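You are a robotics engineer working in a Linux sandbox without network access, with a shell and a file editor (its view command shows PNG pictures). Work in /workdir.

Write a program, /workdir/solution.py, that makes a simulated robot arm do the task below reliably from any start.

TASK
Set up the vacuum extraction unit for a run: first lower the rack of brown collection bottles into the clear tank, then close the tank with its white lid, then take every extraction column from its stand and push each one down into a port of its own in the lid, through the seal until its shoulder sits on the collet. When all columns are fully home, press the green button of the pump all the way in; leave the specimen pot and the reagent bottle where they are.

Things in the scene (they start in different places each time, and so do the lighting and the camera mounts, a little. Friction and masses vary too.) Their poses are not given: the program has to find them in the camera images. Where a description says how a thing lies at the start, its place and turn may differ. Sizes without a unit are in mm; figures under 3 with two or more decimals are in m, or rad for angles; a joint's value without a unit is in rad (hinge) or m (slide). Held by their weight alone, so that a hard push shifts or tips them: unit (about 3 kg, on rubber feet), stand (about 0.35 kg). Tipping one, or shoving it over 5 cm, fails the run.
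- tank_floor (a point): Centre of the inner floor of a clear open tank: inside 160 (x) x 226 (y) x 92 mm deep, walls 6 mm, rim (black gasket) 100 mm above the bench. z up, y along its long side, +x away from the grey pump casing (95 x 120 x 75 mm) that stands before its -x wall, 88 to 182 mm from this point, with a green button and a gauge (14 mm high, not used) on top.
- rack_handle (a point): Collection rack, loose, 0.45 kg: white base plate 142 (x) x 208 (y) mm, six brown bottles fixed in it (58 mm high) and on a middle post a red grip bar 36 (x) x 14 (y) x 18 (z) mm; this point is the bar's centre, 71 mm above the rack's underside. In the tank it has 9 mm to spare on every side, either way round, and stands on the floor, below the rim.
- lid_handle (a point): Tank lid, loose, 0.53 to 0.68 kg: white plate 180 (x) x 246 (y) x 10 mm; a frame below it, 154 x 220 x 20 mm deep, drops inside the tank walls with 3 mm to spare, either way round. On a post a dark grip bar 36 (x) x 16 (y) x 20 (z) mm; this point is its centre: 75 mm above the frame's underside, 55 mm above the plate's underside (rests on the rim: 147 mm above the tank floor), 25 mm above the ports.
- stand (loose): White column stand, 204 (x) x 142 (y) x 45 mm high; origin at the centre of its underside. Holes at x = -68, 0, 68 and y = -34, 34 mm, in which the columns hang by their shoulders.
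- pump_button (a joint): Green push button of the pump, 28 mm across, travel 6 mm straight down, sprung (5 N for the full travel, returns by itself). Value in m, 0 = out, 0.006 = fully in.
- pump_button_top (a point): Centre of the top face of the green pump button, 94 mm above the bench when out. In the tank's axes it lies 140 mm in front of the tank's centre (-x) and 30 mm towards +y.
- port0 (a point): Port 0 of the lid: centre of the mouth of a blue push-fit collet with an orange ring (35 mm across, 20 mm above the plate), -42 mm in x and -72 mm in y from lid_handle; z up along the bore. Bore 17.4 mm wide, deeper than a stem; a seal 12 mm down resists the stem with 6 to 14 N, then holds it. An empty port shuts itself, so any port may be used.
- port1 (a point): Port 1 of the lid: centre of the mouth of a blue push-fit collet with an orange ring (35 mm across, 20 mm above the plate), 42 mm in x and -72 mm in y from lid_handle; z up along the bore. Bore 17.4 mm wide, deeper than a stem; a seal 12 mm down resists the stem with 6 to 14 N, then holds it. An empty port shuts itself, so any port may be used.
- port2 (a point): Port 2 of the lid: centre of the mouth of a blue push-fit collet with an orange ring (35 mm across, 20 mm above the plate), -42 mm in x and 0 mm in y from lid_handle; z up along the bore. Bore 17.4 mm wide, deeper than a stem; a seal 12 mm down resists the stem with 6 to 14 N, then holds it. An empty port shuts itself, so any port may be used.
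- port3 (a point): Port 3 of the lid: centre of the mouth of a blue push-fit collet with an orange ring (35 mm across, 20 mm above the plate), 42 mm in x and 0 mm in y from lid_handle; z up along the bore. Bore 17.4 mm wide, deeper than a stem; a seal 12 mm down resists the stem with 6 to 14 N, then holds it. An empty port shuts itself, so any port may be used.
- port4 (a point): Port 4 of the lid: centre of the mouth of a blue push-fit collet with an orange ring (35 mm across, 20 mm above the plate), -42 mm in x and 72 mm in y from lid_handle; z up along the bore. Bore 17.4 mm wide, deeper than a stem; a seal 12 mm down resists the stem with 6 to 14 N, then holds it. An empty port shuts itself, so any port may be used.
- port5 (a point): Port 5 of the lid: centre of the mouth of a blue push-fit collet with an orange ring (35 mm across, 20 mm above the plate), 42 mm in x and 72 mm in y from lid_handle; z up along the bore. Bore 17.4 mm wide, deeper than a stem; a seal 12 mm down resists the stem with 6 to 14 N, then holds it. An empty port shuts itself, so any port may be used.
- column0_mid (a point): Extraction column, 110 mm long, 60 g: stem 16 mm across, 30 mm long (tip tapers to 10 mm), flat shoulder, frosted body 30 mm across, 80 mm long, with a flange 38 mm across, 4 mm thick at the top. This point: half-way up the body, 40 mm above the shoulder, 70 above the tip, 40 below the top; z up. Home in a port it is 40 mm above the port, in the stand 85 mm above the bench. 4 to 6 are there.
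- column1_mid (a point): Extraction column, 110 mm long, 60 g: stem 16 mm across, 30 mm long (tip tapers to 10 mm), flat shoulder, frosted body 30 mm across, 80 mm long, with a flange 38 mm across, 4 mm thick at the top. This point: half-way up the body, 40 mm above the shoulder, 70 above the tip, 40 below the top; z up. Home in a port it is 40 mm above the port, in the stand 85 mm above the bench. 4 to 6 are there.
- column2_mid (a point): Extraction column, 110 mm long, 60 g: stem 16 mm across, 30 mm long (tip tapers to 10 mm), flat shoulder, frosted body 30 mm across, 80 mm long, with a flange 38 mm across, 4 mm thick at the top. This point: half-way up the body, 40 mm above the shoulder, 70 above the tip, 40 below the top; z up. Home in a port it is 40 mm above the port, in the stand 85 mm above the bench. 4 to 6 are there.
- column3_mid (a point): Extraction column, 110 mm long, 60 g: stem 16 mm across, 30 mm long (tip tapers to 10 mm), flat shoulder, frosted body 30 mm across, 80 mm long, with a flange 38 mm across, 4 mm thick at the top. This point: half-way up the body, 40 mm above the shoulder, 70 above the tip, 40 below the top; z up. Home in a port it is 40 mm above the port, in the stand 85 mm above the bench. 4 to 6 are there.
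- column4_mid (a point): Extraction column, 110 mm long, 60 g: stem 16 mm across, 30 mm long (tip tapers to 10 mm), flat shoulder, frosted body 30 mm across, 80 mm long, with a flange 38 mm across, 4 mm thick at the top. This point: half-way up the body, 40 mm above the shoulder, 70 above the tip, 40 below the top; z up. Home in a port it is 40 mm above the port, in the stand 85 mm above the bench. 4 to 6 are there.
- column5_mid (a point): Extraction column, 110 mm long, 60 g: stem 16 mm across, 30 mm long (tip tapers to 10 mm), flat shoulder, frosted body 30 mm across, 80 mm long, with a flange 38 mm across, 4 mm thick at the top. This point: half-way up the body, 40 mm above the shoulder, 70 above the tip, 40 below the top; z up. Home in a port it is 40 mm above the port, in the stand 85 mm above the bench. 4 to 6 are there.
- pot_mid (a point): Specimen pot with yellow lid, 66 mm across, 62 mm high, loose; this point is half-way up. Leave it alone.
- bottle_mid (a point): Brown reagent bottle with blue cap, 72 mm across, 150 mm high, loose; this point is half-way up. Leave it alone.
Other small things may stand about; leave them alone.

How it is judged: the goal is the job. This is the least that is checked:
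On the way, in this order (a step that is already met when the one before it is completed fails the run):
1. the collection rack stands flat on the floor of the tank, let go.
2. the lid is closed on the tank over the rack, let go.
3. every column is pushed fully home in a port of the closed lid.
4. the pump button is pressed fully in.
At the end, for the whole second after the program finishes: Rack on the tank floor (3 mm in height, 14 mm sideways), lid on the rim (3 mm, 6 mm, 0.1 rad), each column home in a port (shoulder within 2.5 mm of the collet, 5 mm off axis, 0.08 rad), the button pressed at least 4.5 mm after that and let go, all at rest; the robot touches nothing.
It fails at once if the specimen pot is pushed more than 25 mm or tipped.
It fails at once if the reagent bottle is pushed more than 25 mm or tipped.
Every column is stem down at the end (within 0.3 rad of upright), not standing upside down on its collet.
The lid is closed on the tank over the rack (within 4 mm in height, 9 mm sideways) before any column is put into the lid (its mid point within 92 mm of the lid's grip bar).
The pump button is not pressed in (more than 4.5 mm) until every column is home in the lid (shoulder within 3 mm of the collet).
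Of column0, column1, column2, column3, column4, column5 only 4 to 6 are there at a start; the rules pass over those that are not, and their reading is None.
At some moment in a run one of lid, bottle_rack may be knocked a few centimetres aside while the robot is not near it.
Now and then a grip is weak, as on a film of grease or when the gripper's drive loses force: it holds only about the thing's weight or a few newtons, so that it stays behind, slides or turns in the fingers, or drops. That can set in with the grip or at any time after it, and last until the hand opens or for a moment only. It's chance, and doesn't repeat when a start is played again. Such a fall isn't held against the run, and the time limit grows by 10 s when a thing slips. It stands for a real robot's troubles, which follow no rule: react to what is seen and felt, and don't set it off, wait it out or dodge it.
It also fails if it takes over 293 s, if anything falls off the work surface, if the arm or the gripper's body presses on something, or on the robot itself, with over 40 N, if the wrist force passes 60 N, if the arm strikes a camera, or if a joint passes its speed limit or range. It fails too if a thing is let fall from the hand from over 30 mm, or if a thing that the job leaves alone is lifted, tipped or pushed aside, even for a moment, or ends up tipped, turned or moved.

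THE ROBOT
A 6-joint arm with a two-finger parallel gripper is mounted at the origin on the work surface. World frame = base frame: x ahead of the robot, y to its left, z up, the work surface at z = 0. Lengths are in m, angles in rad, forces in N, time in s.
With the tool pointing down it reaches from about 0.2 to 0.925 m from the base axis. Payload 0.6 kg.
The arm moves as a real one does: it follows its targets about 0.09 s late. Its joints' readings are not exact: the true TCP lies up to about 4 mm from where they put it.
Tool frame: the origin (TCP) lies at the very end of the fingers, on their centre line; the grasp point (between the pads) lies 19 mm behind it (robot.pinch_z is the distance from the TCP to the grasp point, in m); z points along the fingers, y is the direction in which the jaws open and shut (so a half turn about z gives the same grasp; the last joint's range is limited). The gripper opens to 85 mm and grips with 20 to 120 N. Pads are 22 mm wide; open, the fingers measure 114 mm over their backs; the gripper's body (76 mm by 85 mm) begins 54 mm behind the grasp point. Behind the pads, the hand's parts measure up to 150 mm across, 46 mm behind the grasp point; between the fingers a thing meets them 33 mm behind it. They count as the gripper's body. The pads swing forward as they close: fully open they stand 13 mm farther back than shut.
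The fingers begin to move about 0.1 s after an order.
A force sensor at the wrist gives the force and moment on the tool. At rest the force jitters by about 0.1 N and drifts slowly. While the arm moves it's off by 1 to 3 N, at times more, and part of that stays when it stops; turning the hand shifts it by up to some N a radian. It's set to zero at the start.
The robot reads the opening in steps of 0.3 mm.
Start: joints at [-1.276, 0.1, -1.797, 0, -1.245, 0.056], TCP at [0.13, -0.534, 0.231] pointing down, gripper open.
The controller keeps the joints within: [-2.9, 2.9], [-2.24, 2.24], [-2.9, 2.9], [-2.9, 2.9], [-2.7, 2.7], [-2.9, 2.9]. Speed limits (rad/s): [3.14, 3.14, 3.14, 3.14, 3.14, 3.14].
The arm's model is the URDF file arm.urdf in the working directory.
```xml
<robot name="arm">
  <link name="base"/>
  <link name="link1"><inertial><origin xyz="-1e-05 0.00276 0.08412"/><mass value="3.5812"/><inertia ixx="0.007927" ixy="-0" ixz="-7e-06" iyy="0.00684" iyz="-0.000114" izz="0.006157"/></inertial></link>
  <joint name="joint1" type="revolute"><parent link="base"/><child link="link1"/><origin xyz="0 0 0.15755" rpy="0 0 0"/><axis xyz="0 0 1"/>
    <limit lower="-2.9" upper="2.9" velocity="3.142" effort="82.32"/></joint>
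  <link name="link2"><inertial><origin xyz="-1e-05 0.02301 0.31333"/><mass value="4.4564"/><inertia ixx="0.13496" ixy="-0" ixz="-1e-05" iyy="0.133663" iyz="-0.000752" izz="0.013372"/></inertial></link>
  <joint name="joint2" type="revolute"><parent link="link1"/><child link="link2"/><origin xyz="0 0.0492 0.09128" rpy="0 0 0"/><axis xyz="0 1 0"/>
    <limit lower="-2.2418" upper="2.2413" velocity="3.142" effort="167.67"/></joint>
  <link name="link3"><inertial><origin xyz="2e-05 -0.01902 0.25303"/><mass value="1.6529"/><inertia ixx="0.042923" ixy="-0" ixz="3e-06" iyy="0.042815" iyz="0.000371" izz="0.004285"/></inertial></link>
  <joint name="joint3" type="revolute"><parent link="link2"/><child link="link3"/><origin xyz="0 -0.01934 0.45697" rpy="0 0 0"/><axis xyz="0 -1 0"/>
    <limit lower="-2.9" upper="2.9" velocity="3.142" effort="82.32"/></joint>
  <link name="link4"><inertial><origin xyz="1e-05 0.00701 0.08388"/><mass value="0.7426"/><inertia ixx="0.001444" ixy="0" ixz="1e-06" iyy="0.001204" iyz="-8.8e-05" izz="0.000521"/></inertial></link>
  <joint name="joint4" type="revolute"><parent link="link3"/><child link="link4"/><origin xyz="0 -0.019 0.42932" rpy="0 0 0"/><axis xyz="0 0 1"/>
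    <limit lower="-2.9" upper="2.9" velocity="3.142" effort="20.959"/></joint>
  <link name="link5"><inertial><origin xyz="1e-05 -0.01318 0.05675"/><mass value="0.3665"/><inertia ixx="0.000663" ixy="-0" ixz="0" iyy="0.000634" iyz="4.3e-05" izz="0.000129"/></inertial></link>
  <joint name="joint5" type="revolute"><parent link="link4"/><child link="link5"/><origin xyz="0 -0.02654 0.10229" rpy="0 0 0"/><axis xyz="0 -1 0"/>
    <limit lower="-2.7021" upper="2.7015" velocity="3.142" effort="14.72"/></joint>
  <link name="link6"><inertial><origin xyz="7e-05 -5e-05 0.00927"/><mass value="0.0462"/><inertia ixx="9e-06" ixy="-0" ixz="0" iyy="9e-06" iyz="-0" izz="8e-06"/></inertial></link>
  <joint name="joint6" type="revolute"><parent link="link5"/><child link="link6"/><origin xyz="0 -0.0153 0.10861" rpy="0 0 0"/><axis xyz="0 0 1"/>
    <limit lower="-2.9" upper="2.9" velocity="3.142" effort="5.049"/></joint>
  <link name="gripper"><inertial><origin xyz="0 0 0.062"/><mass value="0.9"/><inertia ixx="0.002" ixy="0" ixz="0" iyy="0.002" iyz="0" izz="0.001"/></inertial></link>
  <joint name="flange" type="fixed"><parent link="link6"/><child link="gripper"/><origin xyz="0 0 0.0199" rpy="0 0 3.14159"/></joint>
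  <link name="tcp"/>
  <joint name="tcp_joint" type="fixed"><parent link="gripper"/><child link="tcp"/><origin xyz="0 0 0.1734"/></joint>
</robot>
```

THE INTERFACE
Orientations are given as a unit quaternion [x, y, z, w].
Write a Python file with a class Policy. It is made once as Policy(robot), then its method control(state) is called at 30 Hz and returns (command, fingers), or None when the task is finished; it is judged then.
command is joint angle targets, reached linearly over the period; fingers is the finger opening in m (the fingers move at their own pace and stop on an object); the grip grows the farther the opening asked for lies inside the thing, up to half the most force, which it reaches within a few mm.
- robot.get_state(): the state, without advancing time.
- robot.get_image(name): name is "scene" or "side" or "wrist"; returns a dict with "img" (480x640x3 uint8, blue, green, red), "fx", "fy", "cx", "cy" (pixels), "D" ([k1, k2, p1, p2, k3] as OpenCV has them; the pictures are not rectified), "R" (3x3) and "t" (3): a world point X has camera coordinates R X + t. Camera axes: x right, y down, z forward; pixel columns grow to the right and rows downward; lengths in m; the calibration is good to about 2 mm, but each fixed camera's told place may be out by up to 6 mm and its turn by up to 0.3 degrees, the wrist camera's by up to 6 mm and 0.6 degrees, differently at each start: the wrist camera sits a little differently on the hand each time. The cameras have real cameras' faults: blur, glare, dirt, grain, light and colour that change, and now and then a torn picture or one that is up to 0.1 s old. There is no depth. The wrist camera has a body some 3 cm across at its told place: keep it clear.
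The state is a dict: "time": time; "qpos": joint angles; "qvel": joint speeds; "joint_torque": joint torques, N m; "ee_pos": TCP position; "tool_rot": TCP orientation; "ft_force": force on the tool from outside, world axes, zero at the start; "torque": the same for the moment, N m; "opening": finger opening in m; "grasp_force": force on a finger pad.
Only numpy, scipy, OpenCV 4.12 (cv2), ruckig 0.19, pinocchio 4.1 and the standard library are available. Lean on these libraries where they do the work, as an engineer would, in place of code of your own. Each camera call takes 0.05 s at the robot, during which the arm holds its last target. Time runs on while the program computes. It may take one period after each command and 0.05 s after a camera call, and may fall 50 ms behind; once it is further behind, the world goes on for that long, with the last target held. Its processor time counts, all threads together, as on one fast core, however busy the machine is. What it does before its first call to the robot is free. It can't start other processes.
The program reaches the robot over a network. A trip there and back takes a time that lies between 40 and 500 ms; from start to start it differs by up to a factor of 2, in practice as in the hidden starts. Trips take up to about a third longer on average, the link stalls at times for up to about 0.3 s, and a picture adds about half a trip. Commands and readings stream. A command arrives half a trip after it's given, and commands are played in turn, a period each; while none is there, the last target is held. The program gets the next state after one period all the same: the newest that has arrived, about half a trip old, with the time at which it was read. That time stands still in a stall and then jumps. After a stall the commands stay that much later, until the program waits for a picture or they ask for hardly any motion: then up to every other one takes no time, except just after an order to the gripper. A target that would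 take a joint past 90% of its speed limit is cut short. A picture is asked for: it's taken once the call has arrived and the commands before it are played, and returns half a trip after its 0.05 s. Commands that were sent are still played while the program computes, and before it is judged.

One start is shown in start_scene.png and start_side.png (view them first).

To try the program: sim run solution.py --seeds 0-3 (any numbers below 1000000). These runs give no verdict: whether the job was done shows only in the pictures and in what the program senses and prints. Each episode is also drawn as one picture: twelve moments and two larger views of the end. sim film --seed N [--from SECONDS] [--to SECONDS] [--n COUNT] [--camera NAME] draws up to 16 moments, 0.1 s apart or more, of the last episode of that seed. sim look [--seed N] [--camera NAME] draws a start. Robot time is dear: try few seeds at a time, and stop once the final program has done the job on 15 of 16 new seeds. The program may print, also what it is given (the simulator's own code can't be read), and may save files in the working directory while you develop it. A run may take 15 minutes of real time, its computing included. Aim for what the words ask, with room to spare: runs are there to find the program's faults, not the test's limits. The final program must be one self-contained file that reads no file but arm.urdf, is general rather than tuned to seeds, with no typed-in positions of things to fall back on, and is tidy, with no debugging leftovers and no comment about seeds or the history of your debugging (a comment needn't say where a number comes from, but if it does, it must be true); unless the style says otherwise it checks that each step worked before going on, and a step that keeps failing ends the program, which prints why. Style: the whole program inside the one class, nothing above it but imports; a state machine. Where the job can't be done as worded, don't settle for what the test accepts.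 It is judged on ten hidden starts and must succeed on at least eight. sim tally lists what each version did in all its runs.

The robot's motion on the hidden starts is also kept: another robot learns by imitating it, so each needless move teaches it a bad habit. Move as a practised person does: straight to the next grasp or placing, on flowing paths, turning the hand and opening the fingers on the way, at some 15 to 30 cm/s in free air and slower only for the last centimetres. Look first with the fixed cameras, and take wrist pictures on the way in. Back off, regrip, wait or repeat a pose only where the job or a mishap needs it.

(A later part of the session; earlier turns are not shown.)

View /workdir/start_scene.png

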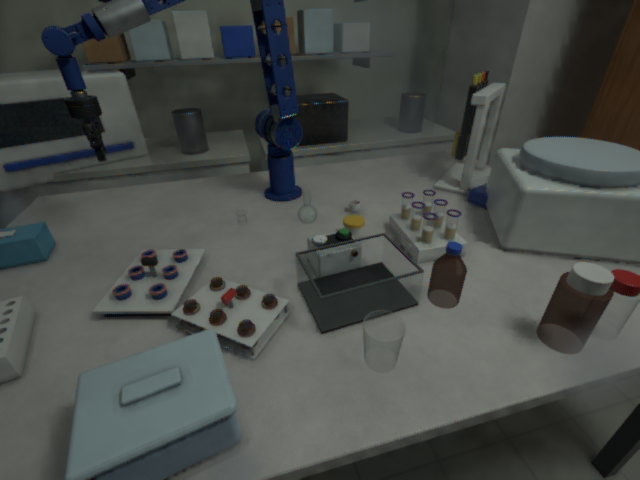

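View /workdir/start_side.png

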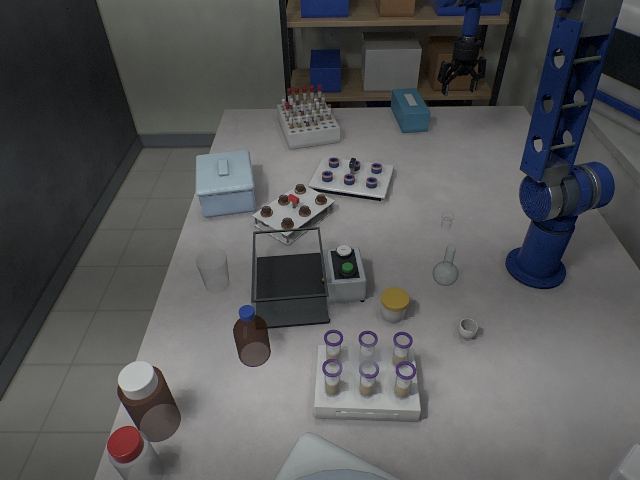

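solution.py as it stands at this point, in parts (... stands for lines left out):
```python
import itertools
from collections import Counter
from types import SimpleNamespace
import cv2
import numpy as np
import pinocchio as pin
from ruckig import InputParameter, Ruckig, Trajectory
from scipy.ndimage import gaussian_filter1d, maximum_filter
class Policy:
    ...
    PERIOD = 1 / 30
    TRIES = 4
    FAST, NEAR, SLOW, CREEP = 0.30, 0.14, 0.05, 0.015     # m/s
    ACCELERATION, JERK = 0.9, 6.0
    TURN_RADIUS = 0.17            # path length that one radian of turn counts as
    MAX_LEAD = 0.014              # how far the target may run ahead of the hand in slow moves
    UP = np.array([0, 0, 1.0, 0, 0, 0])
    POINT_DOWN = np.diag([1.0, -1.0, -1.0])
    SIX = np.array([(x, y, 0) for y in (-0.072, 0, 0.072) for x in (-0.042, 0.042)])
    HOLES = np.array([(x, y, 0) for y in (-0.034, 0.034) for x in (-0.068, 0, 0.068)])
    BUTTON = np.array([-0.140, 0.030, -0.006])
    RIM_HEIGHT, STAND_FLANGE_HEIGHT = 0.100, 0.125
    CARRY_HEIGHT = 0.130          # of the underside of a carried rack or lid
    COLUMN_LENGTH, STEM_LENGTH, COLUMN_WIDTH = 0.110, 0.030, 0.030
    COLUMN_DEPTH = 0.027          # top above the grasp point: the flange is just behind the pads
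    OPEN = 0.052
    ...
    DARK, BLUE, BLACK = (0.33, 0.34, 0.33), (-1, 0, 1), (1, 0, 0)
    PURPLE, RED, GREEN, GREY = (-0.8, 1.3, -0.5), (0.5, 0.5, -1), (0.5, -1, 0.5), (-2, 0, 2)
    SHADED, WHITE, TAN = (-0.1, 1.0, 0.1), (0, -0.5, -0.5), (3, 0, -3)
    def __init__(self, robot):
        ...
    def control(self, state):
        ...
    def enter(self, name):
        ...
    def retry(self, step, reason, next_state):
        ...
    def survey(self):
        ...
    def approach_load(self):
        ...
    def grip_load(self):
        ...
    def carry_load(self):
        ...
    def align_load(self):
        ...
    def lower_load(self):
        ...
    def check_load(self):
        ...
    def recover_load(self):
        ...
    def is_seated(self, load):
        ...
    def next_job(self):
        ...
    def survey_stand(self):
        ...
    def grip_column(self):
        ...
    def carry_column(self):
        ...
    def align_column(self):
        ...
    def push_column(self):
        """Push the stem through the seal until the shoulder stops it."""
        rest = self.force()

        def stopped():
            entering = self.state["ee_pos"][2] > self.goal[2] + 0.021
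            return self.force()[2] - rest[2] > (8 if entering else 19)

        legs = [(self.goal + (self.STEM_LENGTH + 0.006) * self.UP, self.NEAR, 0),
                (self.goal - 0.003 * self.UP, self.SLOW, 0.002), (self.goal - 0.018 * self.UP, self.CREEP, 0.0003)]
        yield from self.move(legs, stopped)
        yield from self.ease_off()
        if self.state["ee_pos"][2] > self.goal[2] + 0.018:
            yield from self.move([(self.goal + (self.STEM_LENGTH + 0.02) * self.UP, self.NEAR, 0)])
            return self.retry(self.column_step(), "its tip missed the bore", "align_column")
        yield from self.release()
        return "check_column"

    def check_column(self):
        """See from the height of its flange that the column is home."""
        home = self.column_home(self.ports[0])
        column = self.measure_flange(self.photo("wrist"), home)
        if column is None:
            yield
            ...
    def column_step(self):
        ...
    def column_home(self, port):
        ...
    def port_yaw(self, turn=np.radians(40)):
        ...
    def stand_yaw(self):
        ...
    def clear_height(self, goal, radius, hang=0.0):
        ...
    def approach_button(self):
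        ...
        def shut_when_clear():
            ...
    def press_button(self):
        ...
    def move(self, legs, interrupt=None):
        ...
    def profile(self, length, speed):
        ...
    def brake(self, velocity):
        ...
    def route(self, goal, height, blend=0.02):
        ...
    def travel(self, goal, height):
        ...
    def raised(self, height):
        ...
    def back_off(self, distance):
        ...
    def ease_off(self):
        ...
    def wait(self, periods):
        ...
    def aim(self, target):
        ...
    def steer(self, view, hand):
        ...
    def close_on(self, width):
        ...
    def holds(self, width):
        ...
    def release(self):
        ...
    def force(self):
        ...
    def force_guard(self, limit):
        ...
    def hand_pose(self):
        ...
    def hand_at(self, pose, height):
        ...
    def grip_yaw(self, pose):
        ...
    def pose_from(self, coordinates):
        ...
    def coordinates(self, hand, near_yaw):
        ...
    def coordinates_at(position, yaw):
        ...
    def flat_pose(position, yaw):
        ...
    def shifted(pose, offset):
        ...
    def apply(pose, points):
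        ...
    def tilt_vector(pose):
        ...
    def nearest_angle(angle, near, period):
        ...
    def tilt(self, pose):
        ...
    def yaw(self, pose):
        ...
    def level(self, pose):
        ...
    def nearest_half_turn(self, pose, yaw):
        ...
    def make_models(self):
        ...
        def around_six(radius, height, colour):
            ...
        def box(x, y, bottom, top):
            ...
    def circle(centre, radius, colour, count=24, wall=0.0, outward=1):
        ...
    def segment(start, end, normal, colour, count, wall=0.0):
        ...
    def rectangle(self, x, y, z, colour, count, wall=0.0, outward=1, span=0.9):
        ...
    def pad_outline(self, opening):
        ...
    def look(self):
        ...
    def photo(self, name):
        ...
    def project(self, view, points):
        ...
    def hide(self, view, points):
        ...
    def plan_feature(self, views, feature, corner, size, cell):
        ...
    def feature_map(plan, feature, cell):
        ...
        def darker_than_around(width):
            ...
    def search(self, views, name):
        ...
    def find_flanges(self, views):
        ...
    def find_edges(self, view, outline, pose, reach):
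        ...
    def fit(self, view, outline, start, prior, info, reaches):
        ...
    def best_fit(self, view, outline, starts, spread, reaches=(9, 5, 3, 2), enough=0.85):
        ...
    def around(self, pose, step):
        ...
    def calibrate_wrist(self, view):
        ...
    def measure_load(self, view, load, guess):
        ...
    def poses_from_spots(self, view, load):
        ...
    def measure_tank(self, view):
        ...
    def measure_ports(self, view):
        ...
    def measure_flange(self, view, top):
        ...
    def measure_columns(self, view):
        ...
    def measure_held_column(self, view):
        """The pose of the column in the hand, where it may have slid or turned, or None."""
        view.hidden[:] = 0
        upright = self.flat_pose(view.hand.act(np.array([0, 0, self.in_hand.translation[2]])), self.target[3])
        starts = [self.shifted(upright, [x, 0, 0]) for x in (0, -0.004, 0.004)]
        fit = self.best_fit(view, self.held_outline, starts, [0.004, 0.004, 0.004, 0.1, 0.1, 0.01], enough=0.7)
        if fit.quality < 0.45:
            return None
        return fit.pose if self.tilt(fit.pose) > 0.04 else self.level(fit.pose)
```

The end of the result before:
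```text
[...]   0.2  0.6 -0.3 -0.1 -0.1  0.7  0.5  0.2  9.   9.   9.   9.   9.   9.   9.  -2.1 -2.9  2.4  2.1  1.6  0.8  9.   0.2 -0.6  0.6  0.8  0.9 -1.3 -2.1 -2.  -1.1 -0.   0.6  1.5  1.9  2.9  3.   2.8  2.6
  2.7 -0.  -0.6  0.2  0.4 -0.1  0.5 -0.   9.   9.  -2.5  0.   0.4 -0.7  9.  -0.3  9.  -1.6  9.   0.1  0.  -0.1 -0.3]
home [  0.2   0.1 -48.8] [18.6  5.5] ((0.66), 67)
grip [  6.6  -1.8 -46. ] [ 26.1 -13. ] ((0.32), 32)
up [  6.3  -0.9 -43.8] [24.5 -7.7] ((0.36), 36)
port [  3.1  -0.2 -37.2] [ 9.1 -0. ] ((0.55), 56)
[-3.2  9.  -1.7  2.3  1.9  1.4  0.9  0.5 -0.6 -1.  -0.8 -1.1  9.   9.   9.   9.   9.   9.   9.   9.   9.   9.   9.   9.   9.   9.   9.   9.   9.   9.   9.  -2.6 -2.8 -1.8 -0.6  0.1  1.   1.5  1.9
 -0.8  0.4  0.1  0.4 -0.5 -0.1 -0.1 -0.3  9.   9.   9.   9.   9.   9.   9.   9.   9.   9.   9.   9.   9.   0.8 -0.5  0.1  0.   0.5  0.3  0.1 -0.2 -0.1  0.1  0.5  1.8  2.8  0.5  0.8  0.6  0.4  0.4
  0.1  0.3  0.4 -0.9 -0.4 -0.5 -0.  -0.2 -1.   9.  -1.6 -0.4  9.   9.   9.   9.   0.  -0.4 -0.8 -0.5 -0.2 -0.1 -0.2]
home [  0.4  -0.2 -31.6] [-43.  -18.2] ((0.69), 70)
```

```bash
cd /workdir; python3 - <<'E'
s=open('solution.py').read()
a='''        return fit.pose if self.tilt(fit.pose) > 0.04 else self.level(fit.pose)'''
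assert a in s
s=s.replace(a,'''        if self.tilt(fit.pose) > 0.03:
            return fit.pose
        return self.shifted(self.level(self.shifted(fit.pose, [0, 0, -0.04])), [0, 0, 0.04])''')
open('solution.py','w').write(s)
E
cat > dev/wrap.py <<'E'


import pickle, time, os
class Policy(Policy):
    def __init__(s, robot):
        s.log=[];s.pics=[];s.ev=[];s.name='survey';s.state=None
        class R:
            pinch_z=robot.pinch_z
            get_state=staticmethod(robot.get_state)
            def get_image(_,n):
                c=robot.get_image(n);s.pics.append(dict(c,name=n,tag=s.name,st=robot.get_state(),cmd=s.target.copy()));return c
        s.file='/workdir/data/run_%d_%d.pkl'%(time.time()%1e6,os.getpid())
        print('FILE',s.file)
        super().__init__(R())
    def note(s,*a):
        s.ev.append('%.1f '%(s.state['time'] if s.state else 0)+' '.join(str(np.round(x,1)) if isinstance(x,np.ndarray) else str(x) for x in a))
    def enter(s,n):
        s.name=n
        if s.state: s.note('>',n,'tcp',s.state['ee_pos']*1e3,'F',s.force(),'open %.1f g %.0f'%(s.state['opening']*1e3,s.state['grasp_force']),*(['dz %.1f'%((s.state['ee_pos'][2]-s.goal[2])*1e3)] if n.startswith('check') or n=='done' else []))
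        super().enter(n)
    def best_fit(s,v,o,*a,**k):
        r=super().best_fit(v,o,*a,**k);n='rack' if o is s.rack.outline else 'lid' if o is s.lid.outline else [k for k,x in vars(s).items() if x is o][0]
        s.note('   pic',len(s.pics)-1,n,'q %.2f %d'%(r.quality,r.agreeing),r.pose.translation*1e3,'yaw %.1f'%np.degrees(s.yaw(r.pose)),'tilt',s.tilt_vector(r.pose)[:2]*1e3,*(['hand',v.hand.actInv(r.pose).translation*1e3] if s.name.startswith('align') else []),*(['ABOVE %.1f'%((r.pose.translation[2]-s.column_home(s.ports[0])[2])*1e3)] if s.name=='check_column' else []))
        s.pics[-1].setdefault('fits',[]).append(s.project(v,s.apply(r.pose,o[:,:3])));return r
    def retry(s,*a):
        s.note('RETRY',*a);print('%.1f'%s.state['time'],end=' ');return super().retry(*a)
    def dump(s): pickle.dump(dict(log=s.log,pics=s.pics,ev=s.ev),open(s.file,'wb'))
    def control(s,st):
        try: r=super().control(st)
        except Exception: s.dump();raise
        s.log.append(dict(st,cmd=s.target.copy(),name=s.name,fing=s.fingers))
        if r is None: s.dump()
        return r
E
cat > dev/go.sh <<'E'
cd /workdir; cat solution.py $2 dev/wrap.py > dev/full.py; sim run dev/full.py --seeds $1 | tee dev/last.txt | grep -v FILE
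python3 - <<'P'
import re,os
for m in re.finditer(r'seed (\d+): (?:(?!\nseed ).)*?FILE (\S+)',open('/workdir/dev/last.txt').read(),re.S):
    if os.path.exists(m[2]):os.rename(m[2],f'/workdir/data/r{m[1]}.pkl')
P
E
cat > dev/ev.py <<'E'
import pickle,sys
print('\n'.join(pickle.load(open(f'/workdir/data/r{sys.argv[1]}.pkl','rb'))['ev']))
E
bash dev/go.sh 0-1; python3 dev/ev.py 0
```

```text
seed 0: ran (53.27 s, 0.34 s of it while the program computed)
  peaks (forces smoothed over 0.04 s; joint_speed as a share of its limit): {'wrist_N': 34.5, 'joint_speed': 0.29}
  printed:
    51.1 Trying column 3 again: it was not seen in its port.
    51.4 Trying column 3 again: it was not seen in its port.
    51.6 Trying column 3 again: it was not seen in its port.
    51.9 Stopped: column 3 failed 4 times, last because it was not seen in its port.
seed 1: ran (41.05 s, 0.29 s of it while the program computed)
  peaks (forces smoothed over 0.04 s; joint_speed as a share of its limit): {'wrist_N': 32.62, 'joint_speed': 0.35}
  printed:
    29.2 Trying column 1 again: it was not seen in its port.
    38.9 Trying column 2 again: it was not seen in its port.
    39.2 Trying column 2 again: it was not seen in its port.
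    39.5 Trying column 2 again: it was not seen in its port.
    39.7 Stopped: column 2 failed 4 times, last because it was not seen in its port.
seed 0 drawn, picture: /workdir/pics/film_22_0.png
seed 1 drawn, picture: /workdir/pics/film_22_1.png
2 run
0.7 > approach_load tcp [ 129.9 -533.8  230.6] F [-0.  0.  0.] open 85.5 g 0
3.2    pic 3 rack q 0.45 125 [ 629.2 -320.    70.7] yaw -70.8 tilt [32.4 13.9]
3.2    pic 3 rack q 0.85 242 [ 629.2 -320.    69.4] yaw -71.1 tilt [ 2.8 -7.6]
3.2 > grip_load tcp [ 623.5 -311.2  155.9] F [-0.1 -0.1 -0.1] open 52.0 g 0
5.1 > carry_load tcp [ 629.  -320.    47.4] F [-0.2  0.1 -4. ] open 13.2 g 62
7.2 > align_load tcp [646.5 -31.5 179.3] F [-1.3  1.3 -3.9] open 13.2 g 62
7.3    pic 4 rack q 0.67 114 [647.5 -21.9 201.9] yaw 7.9 tilt [-8.4  8.3] hand [  0.6  -0.4 -22.6]
7.3    pic 4 rack q 0.68 116 [647.5 -21.9 201.8] yaw 7.9 tilt [-9.2  8.5] hand [  0.6  -0.5 -22.6]
7.3    pic 4 rim_outline q 0.79 78 [666.4 -29.6  93.6] yaw 4.1 tilt [0.4 0.5] hand [18.3  9.8 85.6]
7.3    pic 4 rim_outline q 0.85 83 [665.9 -31.9  99.2] yaw 4.1 tilt [ 0.1 -0.1] hand [17.5 12.  80.1]
7.3 > lower_load tcp [646.9 -22.5 179.3] F [-0.8  0.1 -4.5] open 13.2 g 62
10.4 > check_load tcp [666.3 -32.6  55.6] F [-1.1 -0.5 -0.1] open 43.8 g 0 dz 0.3
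11.4    pic 5 rim_outline q 0.91 192 [666.2 -31.7  99.2] yaw 4.1 tilt [ 1.2 -2. ]
11.4    pic 5 rim_outline q 0.91 192 [666.2 -31.7  99.2] yaw 4.1 tilt [ 1.2 -2.1]
11.4    pic 5 rack q 0.91 241 [666.7 -31.7  77.8] yaw 4.1 tilt [ 4.6 -2.3]
11.4 > approach_load tcp [666.2 -32.5 170.4] F [-0.9 -0.7  0.1] open 52.0 g 0
13.5    pic 6 lid q 0.97 226 [ 398.1 -270.8   75. ] yaw -0.5 tilt [ 4.3 -2.7]
13.5 > grip_load tcp [ 401.7 -273.2  160.1] F [-1.6 -0.5  0. ] open 52.0 g 0
15.3 > carry_load tcp [ 398.1 -271.    53.3] F [-1.4  0.2  0.6] open 15.1 g 58
17.6 > align_load tcp [657.9 -38.1 181.3] F [-0.1  1.  -6.6] open 14.8 g 59
17.7    pic 7 lid q 0.92 151 [665.3 -31.3 203.2] yaw 4.0 tilt [ 3.2 -1.8] hand [ -0.3  -0.1 -21.5]
17.7    pic 7 lid q 0.93 152 [665.3 -31.3 203.2] yaw 4.0 tilt [ 3.2 -2. ] hand [ -0.3  -0.1 -21.5]
17.7 > lower_load tcp [665.  -31.7 181.3] F [-0.9  0.4 -5.7] open 14.8 g 59
20.1 > check_load tcp [667.8 -32.4 133.2] F [-1.1 -0.3  0.3] open 40.8 g 0 dz -0.3
20.1    pic 8 lid q 0.91 174 [667.  -32.2 154.8] yaw 4.1 tilt [ 5.1 -1.3]
20.1 > survey_stand tcp [667.8 -32.4 133.2] F [-1.1 -0.3  0.3] open 40.8 g 0
22.1    pic 9 flange_outline q 1.00 57 [423.2 170.  125.2] yaw 0.0 tilt [ 0.9 -0.8]
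22.1    pic 9 flange_outline q 1.00 80 [488.9 186.5 124.7] yaw 0.0 tilt [0.7 0.3]
22.1    pic 9 flange_outline q 1.00 80 [554.7 203.7 125.3] yaw 0.0 tilt [0.8 0.1]
22.1    pic 9 flange_outline q 1.00 57 [405.9 235.2 124.5] yaw -0.0 tilt [-0.6  0.8]
22.1    pic 9 flange_outline q 1.00 80 [472.1 252.2 124.6] yaw 0.0 tilt [0.1 0.7]
22.1    pic 9 flange_outline q 1.00 80 [538.  269.2 125.4] yaw 0.0 tilt [0.1 0.2]
22.1 > grip_column tcp [484.3 215.2 209.6] F [-1.3 -0.4 -0.5] open 52.0 g 0
24.9 > carry_column tcp [554.4 203.6  78.8] F [-1.7 -1.   3.5] open 32.2 g 59
27.6 > align_column tcp [ 713.5 -101.4  239.2] F [-0.8 -1.1  0.1] open 30.6 g 59
27.7    pic 10 lid q 0.90 216 [668.1 -30.9 155. ] yaw 4.1 tilt [3.2 0.8] hand [ 16.4 -81.2  58.1]
27.7    pic 10 held_outline q 0.82 83 [ 713.4 -100.7  257.9] yaw 44.1 tilt [-6.1 -7.6] hand [  0.2   0.2 -44.9]
27.7 > push_column tcp [ 713.6 -101.3  224.7] F [-1.2 -0.6 -1.1] open 30.6 g 59
31.5 > check_column tcp [715.4 -99.7 162.8] F [-1.5 -0.9  0.2] open 40.1 g 0 dz -3.0
31.5    pic 11 flange_outline q 0.55 41 [716.1 -99.9 210.3] yaw -0.0 tilt [-0.9 -4. ] ABOVE 0.3
31.5 > grip_column tcp [715.4 -99.7 162.8] F [-1.5 -0.9  0.2] open 40.1 g 0
35.5 > carry_column tcp [488.8 186.4  78.9] F [-1.5 -1.1  2.4] open 31.6 g 59
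38.2 > align_column tcp [ 631.5 -106.2  232.2] F [-1.2 -1.1  0.8] open 30.6 g 59
38.3    pic 12 lid q 0.80 203 [668.3 -32.3 155.2] yaw 4.1 tilt [2.7 1.2] hand [ 78.4 -26.2  58.1]
38.3    pic 12 held_outline q 0.78 79 [ 630.2 -106.3  258.3] yaw 44.1 tilt [-11.3 -12.4] hand [ -0.7   0.2 -44.9]
38.3 > push_column tcp [ 630.4 -105.9  217.1] F [-0.4 -0.8 -0.7] open 30.6 g 59
41.3 > check_column tcp [ 632.3 -106.3  163. ] F [-0.9 -0.9 -0.3] open 41.5 g 0 dz -2.9
41.3    pic 13 flange_outline q 0.58 44 [ 632.1 -107.5  208.7] yaw 0.0 tilt [ 6.2 -1.3] ABOVE -1.5
41.3 > grip_column tcp [ 632.3 -106.3  163. ] F [-0.9 -0.9 -0.3] open 41.5 g 0
45.1 > carry_column tcp [422.9 169.9  78.9] F [-1.4 -1.6  2.8] open 32.9 g 44
47.8 > align_column tcp [710.2 -30.3 230.1] F [-0.5 -1.  -0.7] open 30.9 g 58
47.9    pic 14 lid q 0.74 140 [662.8 -30.2 155.1] yaw 4.2 tilt [2.4 0.1] hand [-33.7 -31.7  58.7]
47.9    pic 14 held_outline q 0.77 78 [707.9 -31.  258.8] yaw 44.1 tilt [ -8.7 -18.6] hand [ -2.1   0.2 -45.2]
47.9 > push_column tcp [709.  -29.9 216.9] F [-0.2 -0.6 -1.8] open 30.9 g 58
50.7 > check_column tcp [706.6 -24.8 162.6] F [-1.2 -1.   0. ] open 41.5 g 0 dz -2.7
50.7    pic 15 flange_outline q 0.45 34 [704.8 -27.7 208.8] yaw 0.0 tilt [4.4 2.2] ABOVE -1.2
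51.1 RETRY column 3 it was not seen in its port check_column
51.1 > check_column tcp [705.9 -25.1 162.2] F [-1.2 -1.2 -0.1] open 52.0 g 0 dz -3.2
51.1    pic 16 flange_outline q 0.49 37 [705.7 -27.  210.4] yaw -0.0 tilt [-0.5 -2. ] ABOVE 0.3
51.4 RETRY column 3 it was not seen in its port check_column
51.4 > check_column tcp [705.8 -25.2 162.2] F [-1.2 -1.  -0.1] open 52.0 g 0 dz -3.2
51.4    pic 17 flange_outline q 0.50 38 [705.7 -26.9 210.3] yaw -0.0 tilt [ 0.9 -0.6] ABOVE 0.2
51.6 RETRY column 3 it was not seen in its port check_column
51.6 > check_column tcp [705.8 -25.2 162.2] F [-1.1 -0.9  0. ] open 52.0 g 0 dz -3.2
51.6    pic 18 flange_outline q 0.50 38 [705.6 -27.1 210.3] yaw -0.0 tilt [0.3 0. ] ABOVE 0.2
51.9 RETRY column 3 it was not seen in its port check_column
51.9 > stopped tcp [705.8 -25.2 162.2] F [-1.1 -1.   0. ] open 52.0 g 0
```

```bash
cd /workdir; cat > dev/tr.py <<'E'
import pickle,sys,numpy as np
np.set_printoptions(precision=1,suppress=True,linewidth=200)
for l in pickle.load(open(f'/workdir/data/r{sys.argv[1]}.pkl','rb'))['log'][::int(sys.argv[4]) if len(sys.argv)>4 else 2]:
    if float(sys.argv[2])<=l['time']<=float(sys.argv[3]):print('%.2f'%l['time'],l['name'][:9],l['cmd'][:3]*1e3,l['ee_pos']*1e3,'F',l['ft_force'],'o %.1f g %.0f'%(l['opening']*1e3,l['grasp_force']))
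E
cat > dev/sh.py <<'E'
import pickle,sys,numpy as np,cv2
ims=[]
for a in sys.argv[1:]:
  sd,idx=a.split(':');d=pickle.load(open(f'/workdir/data/r{sd}.pkl','rb'))
  for i in eval(idx+','):
    c=d['pics'][i];K=np.array([[c['fx'],0,c['cx']],[0,c['fy'],c['cy']],[0,0,1]]);im=cv2.undistort(c['img'],K,np.array(c['D']));im=np.uint8(np.clip(im/np.percentile(im,85),0,1.15)**.75*228)
    for f in c.get('fits',[]):
        for u in f:
            if 0<u[0]<639 and 0<u[1]<479:im[int(u[1]+.5),int(u[0]+.5)]=(0,255,0)
    cv2.putText(im,f"{sd}:{i} {c['tag']} {c['st']['time']:.1f}",(5,20),0,.7,(0,0,255),2);ims.append(im)
while len(ims)%3:ims.append(ims[0]*0)
cv2.imwrite('/workdir/pics/a.png',np.vstack([np.hstack(ims[i:i+3]) for i in range(0,len(ims),3)]))
E
python3 dev/tr.py 0 38.3 43; python3 dev/tr.py 0 47.9 51 3; python3 dev/sh.py 0:4,5,7,11,12,13,14,15,16
```

View /workdir/pics/a.png

```text
38.59 push_colu [ 631.2 -105.9  213.7] [ 630.7 -105.7  213.5] F [-1.  -1.1 -0.5] o 30.6 g 59
38.64 push_colu [ 631.3 -105.9  211.7] [ 630.8 -105.7  213.5] F [-1.1 -0.9 -0.6] o 30.6 g 59
38.72 push_colu [ 631.6 -106.1  208. ] [ 630.9 -105.7  213.7] F [-1.  -0.8 -0.4] o 30.6 g 59
38.79 push_colu [ 631.8 -106.2  204.2] [ 631.2 -105.7  213.7] F [-0.9 -1.2 -0.4] o 30.6 g 59
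38.81 push_colu [ 632.  -106.3  202. ] [ 631.3 -105.7  213.7] F [-1.1 -1.  -0.4] o 30.6 g 59
38.81 push_colu [ 632.  -106.3  200.1] [ 631.3 -105.7  213.7] F [-1.1 -1.  -0.4] o 30.6 g 59
38.98 push_colu [ 632.  -106.3  196.9] [ 632.3 -105.9  207.8] F [-0.7 -0.7 -0.8] o 30.6 g 59
39.05 push_colu [ 632.  -106.3  193.7] [ 631.7 -105.7  205.7] F [-1.2 -0.9 -0.1] o 30.6 g 59
39.12 push_colu [ 632.  -106.3  191.3] [ 632.1 -105.8  203.9] F [-1.1 -0.7 -0.6] o 30.6 g 59
39.17 push_colu [ 632.  -106.3  189.3] [ 632.3 -105.8  202.3] F [-1.4 -0.6 -0.6] o 30.6 g 59
39.25 push_colu [ 632.  -106.3  186.9] [ 632.3 -105.8  199.4] F [-1.5 -0.8 -0.4] o 30.6 g 59
39.31 push_colu [ 632.  -106.3  184.4] [ 632.3 -105.9  196.8] F [-1.1 -0.9 -0.6] o 30.6 g 59
39.38 push_colu [ 632.  -106.3  181.4] [ 632.1 -106.   193.5] F [-1.1 -0.8 -0.3] o 30.6 g 59
39.45 push_colu [ 632.  -106.3  178.3] [ 631.9 -106.   190.5] F [-1.6 -1.2 -0.1] o 30.6 g 59
39.52 push_colu [ 632.  -106.3  175.7] [ 631.9 -106.1  188.2] F [-1.1 -0.8 -0.4] o 30.6 g 59
39.58 push_colu [ 632.  -106.3  173.5] [ 632.  -106.2  186.2] F [-1.2 -1.  -0.2] o 30.6 g 59
39.66 push_colu [ 632.  -106.3  171. ] [ 631.9 -106.2  183.4] F [-1.9 -0.9  0.5] o 30.6 g 59
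39.73 push_colu [ 632.  -106.3  168.2] [ 631.8 -106.3  180.3] F [-1.7 -1.2  0.5] o 30.6 g 59
39.77 push_colu [ 632.  -106.3  165.7] [ 631.8 -106.3  178.2] F [-2.7 -0.9  2.6] o 30.6 g 59
39.84 push_colu [ 632.  -106.3  163.8] [ 632.  -106.3  176. ] F [-2.6 -0.1  3.1] o 30.6 g 59
39.91 push_colu [ 632.  -106.3  162.9] [ 632.1 -106.3  173.6] F [-1.3 -1.6  0.6] o 30.6 g 59
39.98 push_colu [ 632.  -106.3  162.2] [ 632.2 -106.4  170.9] F [-2.4 -0.7  4.1] o 30.6 g 59
40.05 push_colu [ 632.  -106.3  161.2] [ 632.5 -106.4  168.7] F [-3.1  0.7  7.2] o 30.6 g 59
40.12 push_colu [ 632.  -106.3  160.2] [ 632.7 -106.4  166.8] F [-3.2  0.3  7.3] o 30.6 g 59
40.17 push_colu [ 632.  -106.3  159.2] [ 632.7 -106.4  165.4] F [-2.3  0.6  6.4] o 30.6 g 58
40.24 push_colu [ 632.  -106.3  158.2] [ 632.7 -106.4  164.4] F [-2.5  0.1  5.8] o 30.6 g 59
40.31 push_colu [ 632.  -106.3  157.2] [ 632.8 -106.4  163.9] F [-3.6 -0.1 10.3] o 30.6 g 59
40.38 push_colu [ 632.  -106.3  156.2] [ 633.1 -106.4  163.8] F [-4.4  0.4 12.8] o 30.6 g 59
40.46 push_colu [ 632.  -106.3  155.2] [ 633.4 -106.5  163.7] F [-5.3  0.8 16.1] o 30.6 g 59
40.52 push_colu [ 632.  -106.3  154.7] [ 633.7 -106.5  163.6] F [-6.   0.8 18.6] o 30.6 g 59
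40.58 push_colu [ 632.  -106.3  154.7] [ 634.  -106.5  163.6] F [-6.7  1.3 21.1] o 30.6 g 59
40.64 push_colu [ 632.  -106.3  155. ] [ 634.3 -106.6  163.5] F [-7.4  1.6 23.9] o 30.6 g 59
40.72 push_colu [ 632.  -106.3  156.9] [ 634.7 -106.6  163.4] F [-8.4  1.8 27. ] o 30.6 g 59
40.79 push_colu [ 632.  -106.3  160. ] [ 634.9 -106.6  163.3] F [-9.2  2.4 28.6] o 30.6 g 59
40.86 push_colu [ 632.  -106.3  162.4] [ 635.  -106.6  163.3] F [-9.1  2.4 28.3] o 30.6 g 59
40.92 push_colu [ 632.  -106.3  163. ] [ 634.9 -106.6  163.3] F [-8.1  1.9 26.6] o 30.6 g 59
40.99 push_colu [ 632.  -106.3  163. ] [ 634.4 -106.6  163.5] F [-5.1 -0.2 15.8] o 30.6 g 59
41.05 push_colu [ 632.  -106.3  163. ] [ 633.7 -106.5  163.7] F [-3.3 -1.2  9.5] o 30.6 g 59
41.11 push_colu [ 632.  -106.3  163. ] [ 633.2 -106.5  163.8] F [-2.5 -1.3  7.8] o 30.6 g 59
41.19 push_colu [ 632.  -106.3  163. ] [ 632.9 -106.4  163.9] F [-2.2 -1.3  7.7] o 30.6 g 59
41.25 push_colu [ 632.  -106.3  163. ] [ 632.7 -106.4  163.5] F [-0.9 -1.  -1. ] o 34.2 g 0
41.30 grip_colu [ 632.  -106.3  163.1] [ 632.3 -106.3  163. ] F [-0.9 -0.9 -0.3] o 41.5 g 0
41.63 grip_colu [ 632.  -106.3  164. ] [ 631.8 -106.3  162.5] F [-1.  -0.7 -0.1] o 52.0 g 0
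41.68 grip_colu [ 632.  -106.3  167.7] [ 631.8 -106.3  162.5] F [-1.1 -0.7 -0. ] o 52.0 g 0
41.77 grip_colu [ 632.  -106.3  175.1] [ 631.7 -106.3  162.5] F [-1.1 -0.7  0. ] o 52.0 g 0
41.80 grip_colu [ 632.  -106.3  185.8] [ 631.6 -106.3  162.5] F [-0.9 -1.   0.2] o 52.0 g 0
41.89 grip_colu [ 632.  -106.3  197.9] [ 630.7 -106.1  164. ] F [-1.5 -0.9 -0.8] o 52.0 g 0
41.96 grip_colu [ 632.  -106.3  209.6] [ 630.4 -106.1  169.6] F [-1.4 -1.5 -1.1] o 52.0 g 0
42.03 grip_colu [ 631.8 -106.   219.3] [ 630.8 -106.2  181. ] F [-1.1 -1.7 -0.9] o 52.0 g 0
42.09 grip_colu [ 630.4 -104.2  225.3] [ 631.4 -106.2  192.2] F [-1.3 -1.  -0.1] o 52.0 g 0
42.17 grip_colu [626.9 -99.6 227.8] [ 632.1 -106.3  206.7] F [-0.7 -1.7  0.5] o 52.0 g 0
42.21 grip_colu [621.  -91.8 228.2] [ 632.3 -106.3  213.8] F [ 0.3 -0.2  0.9] o 52.0 g 0
42.28 grip_colu [612.7 -80.8 228.2] [ 631.8 -105.7  223.5] F [-0.2 -2.1  1. ] o 52.0 g 0
42.35 grip_colu [602.2 -66.9 228.2] [ 629.8 -102.8  227.9] F [-0.1 -2.   0.5] o 52.0 g 0
42.42 grip_colu [590.5 -51.3 228.2] [624.1 -95.7 229. ] F [-0.4 -2.1  0.4] o 52.0 g 0
42.49 grip_colu [578.4 -35.4 228.2] [616.1 -85.8 228.2] F [-1.6 -2.5 -0.1] o 52.0 g 0
42.54 grip_colu [566.4 -19.4 228.2] [608.8 -76.5 227.7] F [-2.2 -1.6 -0.1] o 52.0 g 0
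42.62 grip_colu [554.3  -3.5 228.2] [597.3 -61.3 227.6] F [-0.2 -1.5  0.8] o 52.0 g 0
42.69 grip_colu [542.2  12.5 228.2] [584.2 -44.  227.7] F [-0.1 -0.6  1. ] o 52.0 g 0
42.77 grip_colu [530.2  28.4 228.2] [570.6 -25.9 227.9] F [-0.5 -1.3 -0.5] o 52.0 g 0
42.83 grip_colu [518.1  44.4 228.2] [560.  -11.8 228. ] F [ 0.6 -0.7 -0.8] o 52.0 g 0
42.90 grip_colu [506.1  60.4 228.2] [546.4   6.3 228.1] F [-0.8  0.  -0.9] o 52.0 g 0
42.96 grip_colu [494.   76.3 228.2] [535.8  20.2 228.1] F [-0.9 -0.9 -0.7] o 52.0 g 0
48.23 push_colu [709.6 -29.1 213.2] [709.5 -29.2 213.8] F [-1.2 -1.3 -0.8] o 30.9 g 58
48.33 push_colu [708.1 -27.5 208.4] [709.7 -29.2 214. ] F [-1.  -1.3 -0.4] o 30.9 g 58
48.42 push_colu [706.4 -25.7 203. ] [709.9 -29.2 214. ] F [-1.  -1.1 -0.5] o 30.9 g 58
48.53 push_colu [705.9 -25.1 200.3] [709.6 -28.1 211. ] F [-1.6 -1.4 -0.3] o 30.9 g 58
48.62 push_colu [705.9 -25.1 195.8] [707.4 -26.4 205.1] F [-0.6 -1.9 -0.7] o 30.9 g 58
48.71 push_colu [705.9 -25.1 190.8] [705.8 -25.2 201.3] F [-1.2 -1.3 -0.9] o 30.9 g 58
48.83 push_colu [705.9 -25.1 186.2] [706.  -24.9 198.4] F [-1.3 -1.  -0.5] o 30.9 g 58
48.92 push_colu [705.9 -25.1 182.3] [706.2 -24.9 193.7] F [-0.7 -1.4 -0.7] o 30.9 g 58
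49.02 push_colu [705.9 -25.1 177.3] [705.9 -24.9 188.3] F [-0.3 -1.4 -0.6] o 30.9 g 58
49.11 push_colu [705.9 -25.1 172.5] [705.7 -24.9 184.7] F [-1.6 -1.4  0.3] o 30.9 g 58
49.20 push_colu [705.9 -25.1 168.5] [705.5 -24.9 180.8] F [-3.3 -0.6  0.7] o 30.9 g 58
49.33 push_colu [705.9 -25.1 163.8] [705.9 -24.9 174.7] F [-2.7 -0.1  1.7] o 30.6 g 58
49.42 push_colu [705.9 -25.1 162.2] [706.  -25.  170.4] F [-3.5 -1.2  4.4] o 30.6 g 58
49.52 push_colu [705.9 -25.1 160.8] [706.4 -25.  167. ] F [-4.  -0.3  6.9] o 30.6 g 57
49.63 push_colu [705.9 -25.1 159.3] [706.6 -25.  164.5] F [-3.9  0.3  7.8] o 30.6 g 57
49.73 push_colu [705.9 -25.1 157.8] [706.7 -25.  163.5] F [-4.4 -0.4 10.6] o 30.6 g 57
49.81 push_colu [705.9 -25.1 156.3] [707.  -25.  163.4] F [-5.2  0.5 12.7] o 30.6 g 57
49.91 push_colu [705.9 -25.1 154.8] [707.5 -24.9 163.3] F [-6.1  1.  16.2] o 30.6 g 56
50.03 push_colu [705.9 -25.1 154.8] [708.1 -24.9 163.2] F [-7.3  1.5 20.8] o 30.6 g 56
50.12 push_colu [705.9 -25.1 155.8] [708.5 -24.8 163.1] F [-8.2  1.7 23.8] o 30.6 g 57
50.23 push_colu [705.9 -25.1 159.9] [708.7 -24.7 163.1] F [-8.3  1.6 23.7] o 30.6 g 57
50.30 push_colu [705.9 -25.1 162.5] [708.8 -24.7 163.1] F [-8.1  1.6 23.5] o 30.6 g 57
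50.42 push_colu [705.9 -25.1 162.6] [708.2 -24.8 163.2] F [-5.1 -0.2 13.4] o 30.6 g 56
50.52 push_colu [705.9 -25.1 162.6] [707.1 -24.8 163.5] F [-3.4 -1.1  7.1] o 30.6 g 57
50.62 push_colu [705.9 -25.1 162.6] [706.9 -24.8 163.5] F [-2.6 -0.6  7.1] o 30.6 g 57
50.70 push_colu [705.9 -25.1 162.6] [706.7 -24.8 163. ] F [-0.8 -0.8  0.5] o 36.5 g 0
```

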